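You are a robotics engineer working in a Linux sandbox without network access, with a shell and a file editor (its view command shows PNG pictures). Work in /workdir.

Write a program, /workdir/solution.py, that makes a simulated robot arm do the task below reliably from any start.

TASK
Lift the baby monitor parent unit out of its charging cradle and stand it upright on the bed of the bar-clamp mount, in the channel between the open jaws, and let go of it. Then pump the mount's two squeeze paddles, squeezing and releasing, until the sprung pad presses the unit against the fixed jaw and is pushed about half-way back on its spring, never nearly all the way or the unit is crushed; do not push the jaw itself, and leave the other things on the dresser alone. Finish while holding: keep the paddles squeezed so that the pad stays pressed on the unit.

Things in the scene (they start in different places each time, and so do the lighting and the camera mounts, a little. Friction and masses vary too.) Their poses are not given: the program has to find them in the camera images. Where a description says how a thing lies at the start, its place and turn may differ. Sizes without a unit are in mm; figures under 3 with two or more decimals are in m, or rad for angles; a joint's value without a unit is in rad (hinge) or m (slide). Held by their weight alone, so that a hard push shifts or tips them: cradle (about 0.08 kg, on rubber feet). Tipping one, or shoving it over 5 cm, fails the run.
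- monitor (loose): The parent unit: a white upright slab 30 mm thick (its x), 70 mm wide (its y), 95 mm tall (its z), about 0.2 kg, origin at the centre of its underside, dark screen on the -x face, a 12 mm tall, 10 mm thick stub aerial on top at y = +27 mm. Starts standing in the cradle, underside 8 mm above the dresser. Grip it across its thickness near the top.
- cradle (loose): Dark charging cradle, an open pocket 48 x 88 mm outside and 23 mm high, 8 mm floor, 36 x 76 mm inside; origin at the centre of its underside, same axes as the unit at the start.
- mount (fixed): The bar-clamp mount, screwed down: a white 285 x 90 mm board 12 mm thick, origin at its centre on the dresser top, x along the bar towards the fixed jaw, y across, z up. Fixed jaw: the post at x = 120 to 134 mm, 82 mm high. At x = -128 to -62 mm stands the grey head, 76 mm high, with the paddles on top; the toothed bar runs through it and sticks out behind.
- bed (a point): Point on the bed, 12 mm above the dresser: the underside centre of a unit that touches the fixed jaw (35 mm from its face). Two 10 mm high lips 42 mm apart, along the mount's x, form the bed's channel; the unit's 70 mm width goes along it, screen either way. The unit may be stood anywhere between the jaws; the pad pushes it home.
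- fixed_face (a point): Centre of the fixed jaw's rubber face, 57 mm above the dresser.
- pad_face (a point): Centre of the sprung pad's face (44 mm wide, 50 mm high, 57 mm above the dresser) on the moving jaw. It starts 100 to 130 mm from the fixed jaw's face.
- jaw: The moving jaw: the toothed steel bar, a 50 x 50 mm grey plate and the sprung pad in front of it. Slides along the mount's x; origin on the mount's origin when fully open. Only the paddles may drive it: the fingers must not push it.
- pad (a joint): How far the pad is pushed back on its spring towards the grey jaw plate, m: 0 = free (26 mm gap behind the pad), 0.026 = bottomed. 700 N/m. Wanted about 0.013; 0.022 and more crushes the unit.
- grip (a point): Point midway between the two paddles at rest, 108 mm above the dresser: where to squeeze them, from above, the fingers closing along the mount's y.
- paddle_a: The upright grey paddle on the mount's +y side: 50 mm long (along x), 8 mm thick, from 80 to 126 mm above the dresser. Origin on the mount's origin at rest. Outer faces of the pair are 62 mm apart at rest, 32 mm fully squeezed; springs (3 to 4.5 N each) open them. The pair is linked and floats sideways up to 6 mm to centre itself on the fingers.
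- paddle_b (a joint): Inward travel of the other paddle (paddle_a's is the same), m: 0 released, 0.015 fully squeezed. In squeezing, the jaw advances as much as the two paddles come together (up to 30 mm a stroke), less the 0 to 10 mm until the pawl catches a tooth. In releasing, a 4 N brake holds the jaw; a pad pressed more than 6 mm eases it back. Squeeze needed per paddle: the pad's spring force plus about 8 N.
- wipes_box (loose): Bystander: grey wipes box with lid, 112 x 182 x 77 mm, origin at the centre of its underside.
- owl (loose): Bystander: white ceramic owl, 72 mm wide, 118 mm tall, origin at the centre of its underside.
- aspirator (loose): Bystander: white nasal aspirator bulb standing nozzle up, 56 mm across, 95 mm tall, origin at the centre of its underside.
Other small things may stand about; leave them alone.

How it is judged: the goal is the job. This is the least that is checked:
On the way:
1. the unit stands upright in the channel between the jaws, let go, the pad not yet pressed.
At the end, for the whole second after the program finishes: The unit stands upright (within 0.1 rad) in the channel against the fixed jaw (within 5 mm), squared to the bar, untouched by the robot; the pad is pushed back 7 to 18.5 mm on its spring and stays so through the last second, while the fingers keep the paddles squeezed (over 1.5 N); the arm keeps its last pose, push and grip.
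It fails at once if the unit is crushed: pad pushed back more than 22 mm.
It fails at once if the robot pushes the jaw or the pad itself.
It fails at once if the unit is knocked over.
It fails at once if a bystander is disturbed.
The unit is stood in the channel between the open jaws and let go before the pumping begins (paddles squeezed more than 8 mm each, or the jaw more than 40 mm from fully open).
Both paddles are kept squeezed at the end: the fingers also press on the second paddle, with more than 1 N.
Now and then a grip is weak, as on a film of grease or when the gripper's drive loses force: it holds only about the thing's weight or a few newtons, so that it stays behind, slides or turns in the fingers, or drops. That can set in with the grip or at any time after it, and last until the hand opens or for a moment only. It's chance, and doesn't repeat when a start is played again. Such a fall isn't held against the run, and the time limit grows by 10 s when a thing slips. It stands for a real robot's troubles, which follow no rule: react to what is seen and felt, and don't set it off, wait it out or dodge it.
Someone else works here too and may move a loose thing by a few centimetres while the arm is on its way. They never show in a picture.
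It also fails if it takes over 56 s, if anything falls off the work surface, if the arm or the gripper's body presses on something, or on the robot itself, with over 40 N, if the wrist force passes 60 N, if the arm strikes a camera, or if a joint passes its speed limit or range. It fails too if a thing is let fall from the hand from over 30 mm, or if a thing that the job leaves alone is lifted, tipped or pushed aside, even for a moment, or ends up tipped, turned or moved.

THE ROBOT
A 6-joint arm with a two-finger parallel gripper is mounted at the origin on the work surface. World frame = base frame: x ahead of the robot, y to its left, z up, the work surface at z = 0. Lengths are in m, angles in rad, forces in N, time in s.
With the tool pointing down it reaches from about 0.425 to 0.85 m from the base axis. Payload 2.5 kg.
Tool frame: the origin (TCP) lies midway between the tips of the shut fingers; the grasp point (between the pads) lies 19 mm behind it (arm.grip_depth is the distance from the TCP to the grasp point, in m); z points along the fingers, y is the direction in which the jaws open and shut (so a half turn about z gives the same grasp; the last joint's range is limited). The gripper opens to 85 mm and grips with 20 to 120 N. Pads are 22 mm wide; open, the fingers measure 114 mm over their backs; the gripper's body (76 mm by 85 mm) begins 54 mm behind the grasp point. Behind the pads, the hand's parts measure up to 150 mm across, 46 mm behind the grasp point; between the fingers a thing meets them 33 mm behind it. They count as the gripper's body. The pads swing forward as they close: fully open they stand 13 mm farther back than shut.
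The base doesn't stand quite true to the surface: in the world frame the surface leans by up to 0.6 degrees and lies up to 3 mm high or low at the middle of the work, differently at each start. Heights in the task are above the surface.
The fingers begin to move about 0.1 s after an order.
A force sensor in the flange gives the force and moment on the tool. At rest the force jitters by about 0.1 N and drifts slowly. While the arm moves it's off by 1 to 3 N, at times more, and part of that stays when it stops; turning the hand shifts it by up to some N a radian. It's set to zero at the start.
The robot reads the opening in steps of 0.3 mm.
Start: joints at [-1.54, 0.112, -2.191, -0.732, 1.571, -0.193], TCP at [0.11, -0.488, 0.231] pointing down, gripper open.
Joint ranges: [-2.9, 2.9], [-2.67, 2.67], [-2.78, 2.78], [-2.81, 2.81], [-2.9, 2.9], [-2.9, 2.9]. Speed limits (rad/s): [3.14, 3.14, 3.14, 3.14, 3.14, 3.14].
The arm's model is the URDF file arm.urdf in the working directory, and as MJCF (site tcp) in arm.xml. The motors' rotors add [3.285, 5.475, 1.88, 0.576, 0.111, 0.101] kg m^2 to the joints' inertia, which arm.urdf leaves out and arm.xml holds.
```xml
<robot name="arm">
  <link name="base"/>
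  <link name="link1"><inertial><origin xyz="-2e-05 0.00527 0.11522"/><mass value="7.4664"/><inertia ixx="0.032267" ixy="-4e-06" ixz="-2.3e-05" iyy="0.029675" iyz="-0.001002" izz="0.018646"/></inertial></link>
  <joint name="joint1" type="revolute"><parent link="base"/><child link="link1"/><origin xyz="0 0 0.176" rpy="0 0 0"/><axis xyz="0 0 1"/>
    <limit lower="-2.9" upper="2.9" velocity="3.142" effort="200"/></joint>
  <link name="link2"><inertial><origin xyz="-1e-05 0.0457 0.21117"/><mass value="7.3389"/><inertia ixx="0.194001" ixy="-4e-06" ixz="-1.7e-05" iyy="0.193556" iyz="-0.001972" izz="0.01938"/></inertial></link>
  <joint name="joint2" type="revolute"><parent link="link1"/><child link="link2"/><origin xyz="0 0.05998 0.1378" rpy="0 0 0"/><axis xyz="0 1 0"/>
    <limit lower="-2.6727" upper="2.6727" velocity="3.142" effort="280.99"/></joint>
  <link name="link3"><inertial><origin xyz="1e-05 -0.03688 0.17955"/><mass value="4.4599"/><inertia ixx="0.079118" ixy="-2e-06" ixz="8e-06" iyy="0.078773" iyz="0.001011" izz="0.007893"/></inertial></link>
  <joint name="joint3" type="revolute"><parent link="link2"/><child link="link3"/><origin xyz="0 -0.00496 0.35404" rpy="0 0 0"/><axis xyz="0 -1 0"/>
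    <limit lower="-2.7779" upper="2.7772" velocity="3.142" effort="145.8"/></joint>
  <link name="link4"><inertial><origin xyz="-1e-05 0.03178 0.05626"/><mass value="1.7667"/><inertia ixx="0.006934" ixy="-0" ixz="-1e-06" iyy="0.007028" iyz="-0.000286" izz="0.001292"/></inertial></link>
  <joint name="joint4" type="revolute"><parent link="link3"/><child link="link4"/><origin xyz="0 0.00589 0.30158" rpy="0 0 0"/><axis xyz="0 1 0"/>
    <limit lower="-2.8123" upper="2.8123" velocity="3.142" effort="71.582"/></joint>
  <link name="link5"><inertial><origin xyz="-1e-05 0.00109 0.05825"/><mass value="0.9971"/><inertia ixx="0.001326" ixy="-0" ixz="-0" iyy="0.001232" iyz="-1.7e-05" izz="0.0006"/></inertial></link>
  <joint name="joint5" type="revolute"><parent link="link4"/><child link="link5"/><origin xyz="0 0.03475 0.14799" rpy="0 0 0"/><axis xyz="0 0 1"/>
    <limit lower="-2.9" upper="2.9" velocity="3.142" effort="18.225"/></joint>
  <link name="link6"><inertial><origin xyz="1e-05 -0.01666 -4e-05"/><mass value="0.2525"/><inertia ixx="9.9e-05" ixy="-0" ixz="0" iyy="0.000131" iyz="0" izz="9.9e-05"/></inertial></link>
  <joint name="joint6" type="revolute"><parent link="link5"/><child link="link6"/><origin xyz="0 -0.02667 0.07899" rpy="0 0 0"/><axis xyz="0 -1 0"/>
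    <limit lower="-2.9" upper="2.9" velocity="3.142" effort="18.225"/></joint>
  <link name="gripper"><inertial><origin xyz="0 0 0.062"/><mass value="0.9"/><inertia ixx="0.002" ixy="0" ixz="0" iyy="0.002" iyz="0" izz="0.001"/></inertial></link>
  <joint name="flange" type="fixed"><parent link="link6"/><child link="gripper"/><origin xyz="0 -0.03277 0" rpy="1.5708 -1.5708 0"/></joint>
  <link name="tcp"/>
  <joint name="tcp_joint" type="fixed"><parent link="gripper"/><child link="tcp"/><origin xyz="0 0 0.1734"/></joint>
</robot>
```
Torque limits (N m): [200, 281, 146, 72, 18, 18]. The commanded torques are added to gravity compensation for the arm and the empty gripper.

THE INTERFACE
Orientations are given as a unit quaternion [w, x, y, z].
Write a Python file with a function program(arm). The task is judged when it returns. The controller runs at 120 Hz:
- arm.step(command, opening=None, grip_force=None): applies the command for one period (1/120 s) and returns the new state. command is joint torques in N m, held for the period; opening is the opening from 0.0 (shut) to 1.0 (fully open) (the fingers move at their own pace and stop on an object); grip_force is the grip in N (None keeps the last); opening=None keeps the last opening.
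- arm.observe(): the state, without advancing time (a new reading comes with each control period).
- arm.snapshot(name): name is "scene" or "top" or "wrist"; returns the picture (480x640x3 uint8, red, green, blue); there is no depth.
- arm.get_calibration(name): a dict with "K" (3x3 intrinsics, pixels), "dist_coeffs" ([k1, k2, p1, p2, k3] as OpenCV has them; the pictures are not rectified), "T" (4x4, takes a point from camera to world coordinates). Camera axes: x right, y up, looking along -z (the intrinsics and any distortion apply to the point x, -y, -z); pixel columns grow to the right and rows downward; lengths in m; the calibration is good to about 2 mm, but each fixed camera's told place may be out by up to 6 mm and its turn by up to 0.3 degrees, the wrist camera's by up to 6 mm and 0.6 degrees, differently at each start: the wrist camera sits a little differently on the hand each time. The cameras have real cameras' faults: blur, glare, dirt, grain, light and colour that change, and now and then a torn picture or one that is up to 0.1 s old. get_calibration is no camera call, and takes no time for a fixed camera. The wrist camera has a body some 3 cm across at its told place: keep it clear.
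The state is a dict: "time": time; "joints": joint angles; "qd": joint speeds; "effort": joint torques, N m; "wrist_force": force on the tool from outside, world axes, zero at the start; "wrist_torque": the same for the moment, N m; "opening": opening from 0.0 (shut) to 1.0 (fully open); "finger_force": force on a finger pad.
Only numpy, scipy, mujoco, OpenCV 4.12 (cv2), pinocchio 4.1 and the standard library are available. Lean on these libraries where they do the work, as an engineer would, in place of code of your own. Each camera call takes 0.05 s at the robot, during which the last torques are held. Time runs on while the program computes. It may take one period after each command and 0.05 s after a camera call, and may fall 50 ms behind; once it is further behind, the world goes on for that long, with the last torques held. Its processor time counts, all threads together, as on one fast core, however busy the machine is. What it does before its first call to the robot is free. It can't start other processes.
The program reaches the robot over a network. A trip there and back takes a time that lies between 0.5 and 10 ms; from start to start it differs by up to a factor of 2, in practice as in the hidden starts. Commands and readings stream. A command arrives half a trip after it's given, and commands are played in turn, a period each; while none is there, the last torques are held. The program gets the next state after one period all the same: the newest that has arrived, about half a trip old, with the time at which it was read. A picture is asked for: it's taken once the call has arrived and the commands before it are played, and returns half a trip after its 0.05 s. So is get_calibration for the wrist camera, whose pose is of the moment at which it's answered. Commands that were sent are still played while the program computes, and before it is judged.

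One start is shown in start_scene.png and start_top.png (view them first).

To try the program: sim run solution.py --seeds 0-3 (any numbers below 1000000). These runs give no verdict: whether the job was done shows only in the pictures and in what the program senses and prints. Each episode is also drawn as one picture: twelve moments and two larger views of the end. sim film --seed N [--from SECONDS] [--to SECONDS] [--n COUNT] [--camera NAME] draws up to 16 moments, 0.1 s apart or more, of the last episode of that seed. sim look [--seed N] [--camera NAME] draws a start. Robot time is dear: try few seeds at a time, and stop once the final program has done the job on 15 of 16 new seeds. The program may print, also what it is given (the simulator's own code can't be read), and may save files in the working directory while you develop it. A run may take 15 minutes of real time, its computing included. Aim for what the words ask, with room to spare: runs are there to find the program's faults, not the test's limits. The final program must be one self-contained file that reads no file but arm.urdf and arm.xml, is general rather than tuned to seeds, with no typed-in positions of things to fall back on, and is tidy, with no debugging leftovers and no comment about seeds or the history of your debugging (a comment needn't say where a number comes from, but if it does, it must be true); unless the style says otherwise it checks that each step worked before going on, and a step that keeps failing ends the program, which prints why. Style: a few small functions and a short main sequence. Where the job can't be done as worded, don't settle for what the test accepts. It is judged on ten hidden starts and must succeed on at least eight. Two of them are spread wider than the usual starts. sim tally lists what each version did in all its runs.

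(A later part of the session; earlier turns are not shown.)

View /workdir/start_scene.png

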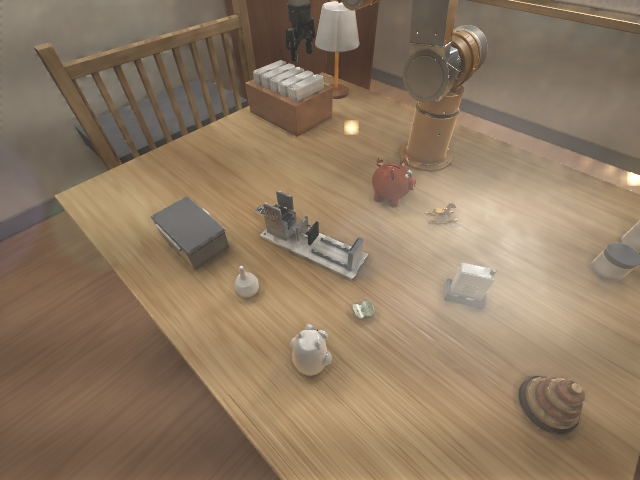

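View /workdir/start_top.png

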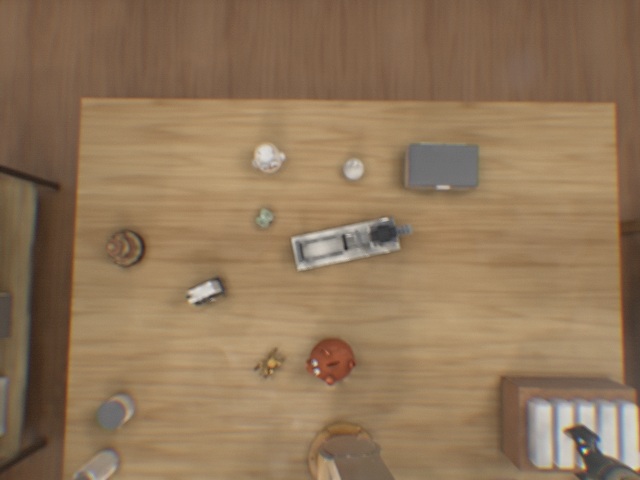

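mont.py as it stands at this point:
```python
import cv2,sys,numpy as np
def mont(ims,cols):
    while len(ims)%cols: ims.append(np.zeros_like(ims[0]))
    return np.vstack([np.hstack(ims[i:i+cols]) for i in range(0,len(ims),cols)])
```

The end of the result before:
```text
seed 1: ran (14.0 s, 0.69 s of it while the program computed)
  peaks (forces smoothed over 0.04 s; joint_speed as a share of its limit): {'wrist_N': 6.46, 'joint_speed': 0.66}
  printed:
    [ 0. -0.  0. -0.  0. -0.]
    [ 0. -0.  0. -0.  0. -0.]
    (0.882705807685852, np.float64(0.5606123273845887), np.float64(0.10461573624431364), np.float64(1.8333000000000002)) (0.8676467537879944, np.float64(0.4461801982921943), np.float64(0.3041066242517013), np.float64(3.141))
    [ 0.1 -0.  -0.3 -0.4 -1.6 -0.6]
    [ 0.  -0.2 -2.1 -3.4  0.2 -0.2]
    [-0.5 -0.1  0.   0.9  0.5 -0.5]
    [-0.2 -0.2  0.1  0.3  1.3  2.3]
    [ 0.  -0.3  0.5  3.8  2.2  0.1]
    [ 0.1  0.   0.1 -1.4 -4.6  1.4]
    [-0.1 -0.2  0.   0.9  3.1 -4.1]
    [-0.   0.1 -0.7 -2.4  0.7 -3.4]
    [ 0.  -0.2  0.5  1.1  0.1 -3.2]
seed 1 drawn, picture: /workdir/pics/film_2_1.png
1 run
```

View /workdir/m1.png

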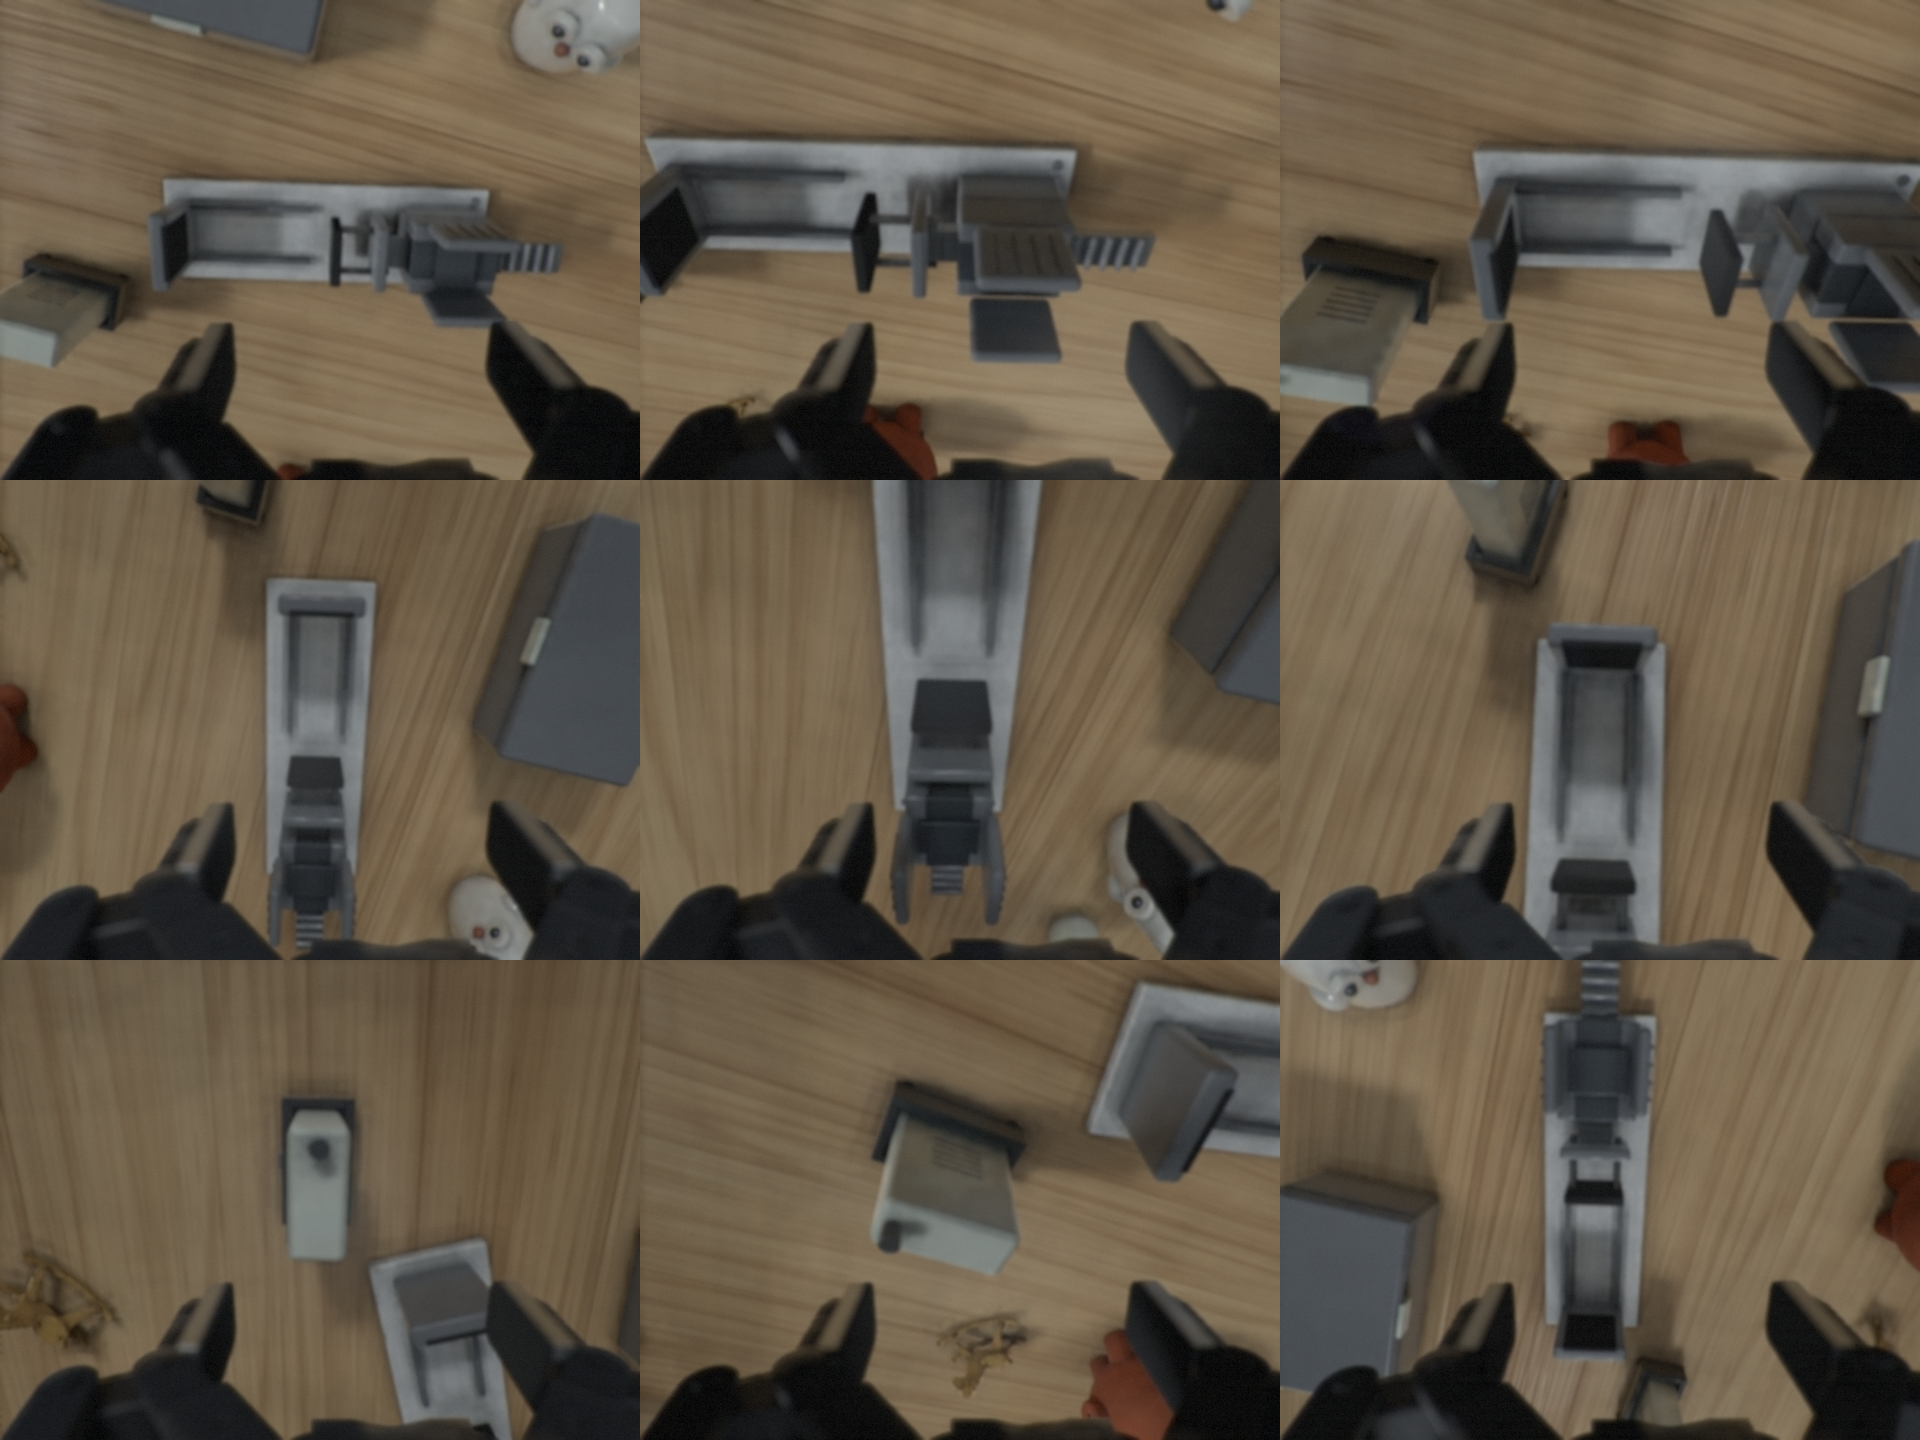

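```bash
cd /workdir; cat > vis2.py <<'E'
import numpy as np, cv2, pickle, time
from scipy.optimize import least_squares
from mont import *
def frame(p=(0,0,0),R=np.eye(3)):
    T=np.eye(4);T[:3,:3]=R;T[:3,3]=p;return T
def twist(x): return frame(x[:3],cv2.Rodrigues(np.array(x[3:6],float))[0])
def apply(T,P): return P@T[:3,:3].T+T[:3,3]
class View:
    def __init__(s,im,c):
        s.im=im; s.K=c['K']; s.dist=c['dist_coeffs']; s.told=s.T=c['T']
        f=np.log(cv2.GaussianBlur(im.astype(np.float32),(0,0),1.0)+20)
        s.f=np.dstack([f.mean(2),2.5*(f[...,0]-f[...,2])])
    def project(s,P,T=None):
        T=s.T if T is None else T
        c=(P-T[:3,3])@T[:3,:3]
        xy=np.stack([c[...,0],-c[...,1]],-1)/-c[...,2:]
        r2=(xy**2).sum(-1,keepdims=True); k=s.dist
        return xy*(1+r2*(k[0]+r2*(k[1]+r2*k[4])))*[s.K[0,0],s.K[1,1]]+s.K[:2,2]
    def contrast(s,uv,n):
        g=lambda a:cv2.remap(s.f,a.astype(np.float32),None,cv2.INTER_LINEAR,borderMode=cv2.BORDER_REPLICATE)
        return np.linalg.norm(g(uv+n)-g(uv-n),axis=-1)
def outline(boxes,pose,v,step=.004,rows=315):
    B=np.array(boxes,float).reshape(-1,3,2)/1e3
    P=[];D=[]
    for b in B:
        for a in range(3):
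            n=int((b[a,1]-b[a,0])/step)
            for i in (0,1):
                for j in (0,1):
                    p=np.zeros((n,3)); p[:,a]=np.linspace(*b[a],n+2)[1:-1]; p[:,a-1]=b[a-1,i]; p[:,a-2]=b[a-2,j]
                    P.append(p); D.append(np.tile(np.eye(3)[a],(n,1)))
    P=np.vstack(P);D=np.vstack(D)
    ray=apply(np.linalg.inv(pose),v.T[:3,3])-P
    t=(B[None]+[2e-4,-2e-4]-P[:,None,:,None])/ray[:,None,:,None]
    ok=~(np.maximum(t.min(3).max(2),0)<t.max(3).min(2)).any(1)
    uv=v.project(apply(pose,P)); d=v.project(apply(pose,P+1e-3*D))-uv
    n=d[:,::-1]*[1,-1]/np.linalg.norm(d,axis=1,keepdims=True)
    ok&=(uv>4).all(1)&(uv<[635,rows]).all(1)
    return P[ok],uv[ok],n[ok]
def match(boxes,pose,v,reach):
    P,uv,n=outline(boxes,pose,v)
    s=np.arange(-reach,reach+.1,.25)
    c=v.contrast(uv[:,None]+s[:,None]*n[:,None],n[:,None])
    peak=np.zeros_like(c); peak[:,1:-1]=(c[:,1:-1]>=c[:,2:])&(c[:,1:-1]>c[:,:-2])
    sc=c*peak*(1-.5*(s/reach)**2); k=sc.argmax(1); w=np.minimum(sc.max(1)/.15,1)
    return P,uv+s[k,None]*n,n,w
def align(boxes,pose,v,reach,yaws):
    best=[]
    g=np.arange(-reach,reach+1e-9,.0015); S=np.stack(np.meshgrid(g,g,[0]),-1).reshape(-1,3)
    for yaw in yaws:
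        q=frame(pose[:3,3])@twist([0,0,0,0,0,yaw])@frame(R=pose[:3,:3])
        P,uv,n=outline(boxes,q,v,.008); W=apply(q,P)
        J=np.stack([v.project(W+1e-3*e)-uv for e in np.eye(3)],1)*1e3
        sc=np.minimum(v.contrast(uv[:,None]+S@J,1.5*n[:,None]),.3).mean(0)
        best.append((sc.max(),frame(S[sc.argmax()])@q))
    return max(best,key=lambda b:b[0])
def solve(ms,views,pose0,sig,camsig,x):
    sg=np.r_[sig,camsig]
    def res(x):
        pose=pose0@twist(x[:6]*sig); C=twist(x[6:]*camsig)
        r=np.concatenate([w*((v.project(apply(pose,P),v.told@C)-uv)*n).sum(1) for (P,uv,n,w),v in zip(ms,views)])
        return np.r_[np.sign(r)*np.sqrt(np.log1p(r*r))/2,x]
    x=least_squares(res,x,method='lm',max_nfev=150,xtol=1e-3,ftol=1e-4,diff_step=None).x
    return x,pose0@twist(x[:6]*sig),twist(x[6:]*camsig)
MOUNT=[(-142.5,142.5,-45,45,0,12),(120,134,-28,28,12,82),(10,120,21,25,12,22),(10,120,-25,-21,12,22),(-128,-62,-28,28,12,76),(-120,-70,23,31,80,126),(-120,-70,-31,-23,80,126)]
def jaw(x): return [(x-6,x,-22,22,32,82),(x-40,x-32,-25,25,32,82)]
UNIT=[(-15,15,-35,35,0,95),(-4,4,23,31,95,107)]
def draw(v,boxes,pose,k=2,im=None):
    if im is None: im=cv2.resize(cv2.convertScaleAbs(v.im[:,:,::-1],alpha=110/v.im.mean()),None,fx=k,fy=k,interpolation=cv2.INTER_CUBIC)
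    for p in outline(boxes,pose,v,.003,470)[1]: cv2.circle(im,tuple(np.round((p+.5)*k-.5).astype(int)),1,(0,255,0),-1)
    return im
if __name__=='__main__':
    np.set_printoptions(precision=4,suppress=True,linewidth=170); cv2.setNumThreads(1)
    o=pickle.load(open('data/survey1.pkl','rb'))
    for p in o[2:]: print((np.linalg.inv(frame(*p[4]))@p[2]['T'])[:3].ravel())
    V=[View(p[1],p[2]) for p in o[2:]]
    p0=frame([.5606,.1046,0])@twist([0,0,0,0,0,1.833])
    sig=np.array([.02,.02,.0025,.006,.006,.1]); cs=np.array([.0035]*3+[.006]*3)
    for use in ([0,3],[0,8],[3,8],[0,3,8],[0,1,2,3,4,5,8]):
        t=time.time()
        vs=[V[i] for i in use]
        for v in V: v.T=v.told
        ms=[match(MOUNT,align(MOUNT,p0,v,.02,np.arange(-.06,.07,.02))[1],v,5) for v in vs]
        x=np.zeros(12)
        for r in (4,3,2.5,2.5):
            x,pose,C=solve(ms,vs,p0,sig,cs,x)
            for v in V: v.T=v.told@C
            ms=[match(MOUNT,pose,v,r) for v in vs]
        print(use,x*np.r_[sig,cs],time.time()-t)
    cv2.imwrite('m1.png',mont([draw(V[i],MOUNT+jaw(-8),pose)[:800] for i in (0,1,2,5,8,3)],2))
E
python vis2.py
```

View /workdir/m1.png

```text
[ 0.001   0.9571  0.2896  0.0742  1.     -0.0007 -0.001  -0.0184 -0.0008  0.2896 -0.9571 -0.1425]
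[ 0.0011  0.9572  0.2895  0.0742  1.     -0.0008 -0.0011 -0.0184 -0.0008  0.2895 -0.9572 -0.1425]
[ 0.001   0.9571  0.2896  0.0742  1.     -0.0008 -0.0011 -0.0184 -0.0008  0.2896 -0.9571 -0.1425]
[ 0.001   0.9571  0.2896  0.0742  1.     -0.0007 -0.0011 -0.0184 -0.0008  0.2896 -0.9571 -0.1425]
[ 0.001   0.9571  0.2896  0.0742  1.     -0.0007 -0.001  -0.0184 -0.0008  0.2896 -0.9571 -0.1425]
[ 0.001   0.9571  0.2896  0.0742  1.     -0.0007 -0.001  -0.0184 -0.0008  0.2896 -0.9571 -0.1425]
[ 0.001   0.9572  0.2896  0.0742  1.     -0.0007 -0.0011 -0.0184 -0.0008  0.2896 -0.9572 -0.1425]
[ 0.001   0.9571  0.2896  0.0742  1.     -0.0007 -0.001  -0.0183 -0.0008  0.2896 -0.9571 -0.1425]
[ 0.001   0.9572  0.2896  0.0742  1.     -0.0007 -0.001  -0.0184 -0.0008  0.2896 -0.9572 -0.1425]
[0, 3] [-0.0088  0.0001  0.0014  0.0088 -0.0031 -0.0336  0.003  -0.0005 -0.0031  0.0069 -0.0045 -0.0001] 0.309950590133667
[0, 8] [-0.0127  0.004   0.0012  0.0081 -0.0038 -0.0331  0.0057 -0.0041 -0.0037  0.0063 -0.008  -0.0005] 0.3215210437774658
[3, 8] [-0.0127 -0.0001  0.0019  0.0009 -0.0026 -0.0324  0.0033 -0.0028 -0.0047  0.0034 -0.0039  0.0001] 0.23595142364501953
[0, 3, 8] [-0.0087 -0.0001  0.0013  0.0075 -0.0036 -0.0333  0.0018 -0.0005 -0.0029  0.0072 -0.008  -0.0007] 0.4311666488647461
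[0, 1, 2, 3, 4, 5, 8] [-0.0084  0.     -0.0004  0.0085 -0.0092 -0.038   0.0038  0.0006 -0.0034  0.0055 -0.0028 -0.0039] 0.9529728889465332
```

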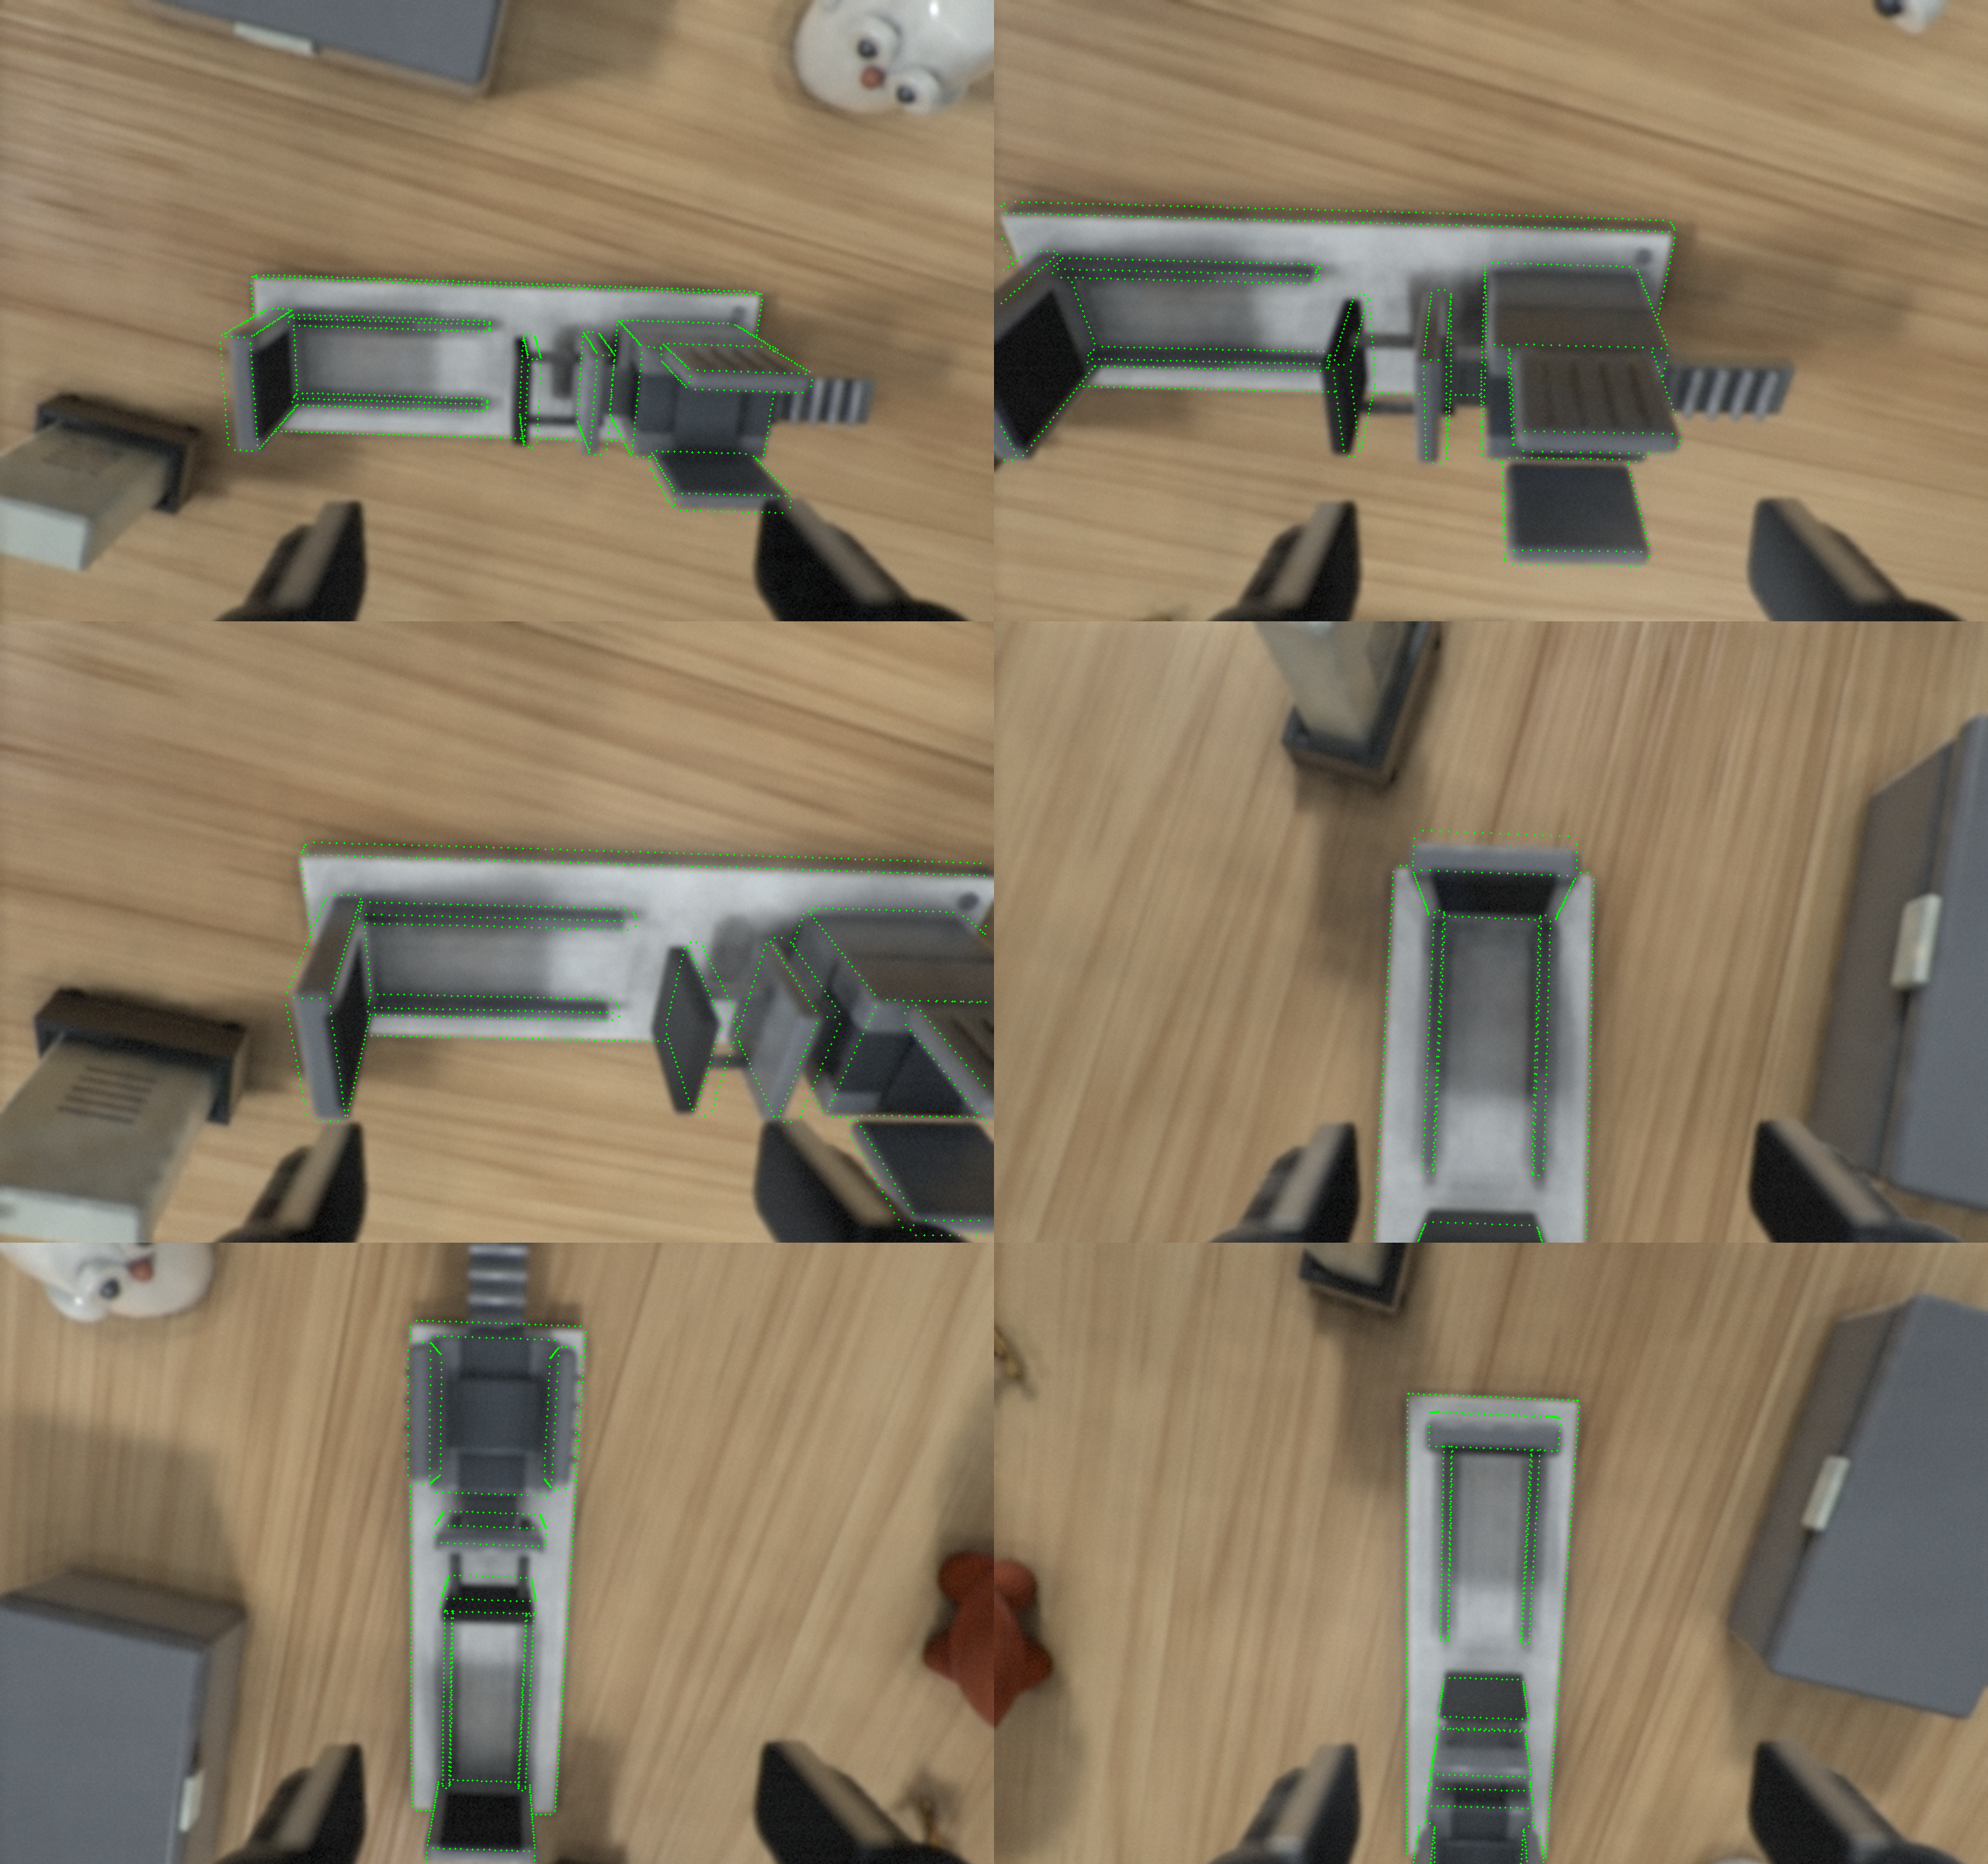

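```bash
cd /workdir; cat > vis3.py <<'E'
import vis2
from vis2 import *
def outline(boxes,pose,v,step=.004,rows=315):
    B=np.array(boxes,float).reshape(-1,3,2)/1e3
    P=[];D=[]
    for b in B:
        for a in range(2):
            n=int((b[a,1]-b[a,0])/step)
            for i in (0,1):
                    p=np.zeros((n,3)); p[:,a]=np.linspace(*b[a],n+2)[1:-1]; p[:,1-a]=b[1-a,i]; p[:,2]=b[2,1]
                    P.append(p); D.append(np.tile(np.eye(3)[a],(n,1)))
    P=np.vstack(P);D=np.vstack(D)
    ray=apply(np.linalg.inv(pose),v.T[:3,3])-P
    t=(B[None]+[2e-4,-2e-4]-P[:,None,:,None])/ray[:,None,:,None]
    ok=~(np.maximum(t.min(3).max(2),0)<t.max(3).min(2)).any(1)
    uv=v.project(apply(pose,P)); d=v.project(apply(pose,P+1e-3*D))-uv
    n=d[:,::-1]*[1,-1]/np.linalg.norm(d,axis=1,keepdims=True)
    ok&=(uv>4).all(1)&(uv<[635,rows]).all(1)
    return P[ok],uv[ok],n[ok]
vis2.outline=outline
MOUNT=[(-142.5,142.5,-45,45,0,12),(120,134,-28,28,12,82),(-128,-62,-28,28,12,76),(-120,-70,23,31,80,126),(-120,-70,-31,-23,80,126)]
if __name__=='__main__':
    np.set_printoptions(precision=4,suppress=True,linewidth=170); cv2.setNumThreads(1)
    o=pickle.load(open('data/survey1.pkl','rb'))
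    V=[View(p[1],p[2]) for p in o[2:]]
    p0=frame([.5606,.1046,0])@twist([0,0,0,0,0,1.833])
    sig=np.array([.02,.02,.0025,.006,.006,.1]); cs=np.array([.0035]*3+[.006]*3)
    for use in ([0,3],[0,8],[3,8],[0,3,8],[0,1,2,3,4,5,8]):
        t=time.time()
        vs=[V[i] for i in use]
        for v in V: v.T=v.told
        ms=[match(MOUNT,align(MOUNT,p0,v,.02,np.arange(-.06,.07,.02))[1],v,7) for v in vs]
        x=np.zeros(12)
        for r in (7,5,4,3,3):
            x,pose,C=solve(ms,vs,p0,sig,cs,x)
            for v in V: v.T=v.told@C
            ms=[match(MOUNT,pose,v,r) for v in vs]
        print(use,x*np.r_[sig,cs],time.time()-t)
    cv2.imwrite('m1.png',mont([draw(V[i],MOUNT+jaw(-5),pose,3)[a:a+b,c:c+d] for i,a,b,c,d in ((0,400,700,0,1900),(1,380,700,0,1900),(2,380,700,0,1900))],1))
    cv2.imwrite('m2.png',mont([draw(V[i],MOUNT+jaw(-5),pose,3)[:,640:1260] for i in (3,5,8)],3))
E
python vis3.py
```

View /workdir/m1.png

View /workdir/m2.png

```text
[0, 3] [-0.0089 -0.0002  0.0016  0.0062 -0.0029 -0.0324  0.003  -0.0001 -0.0032  0.0054 -0.005  -0.0003] 0.13731145858764648
[0, 8] [-0.0077 -0.001   0.0012  0.0038 -0.008  -0.0336  0.0026 -0.0005 -0.0026  0.0084 -0.0038 -0.0002] 0.14418792724609375
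[3, 8] [-0.0078 -0.0002  0.0017  0.0012 -0.0066 -0.0322  0.0036  0.0001 -0.0034  0.0081 -0.0034  0.0003] 0.12563824653625488
[0, 3, 8] [-0.0084 -0.0002  0.0013  0.0059 -0.0051 -0.0317  0.0023  0.     -0.0026  0.0056 -0.0066  0.0004] 0.18189215660095215
[0, 1, 2, 3, 4, 5, 8] [-0.0082 -0.     -0.0002  0.0083 -0.01   -0.0385  0.0038  0.0009 -0.0037  0.0045 -0.003  -0.0048] 0.3803446292877197
```

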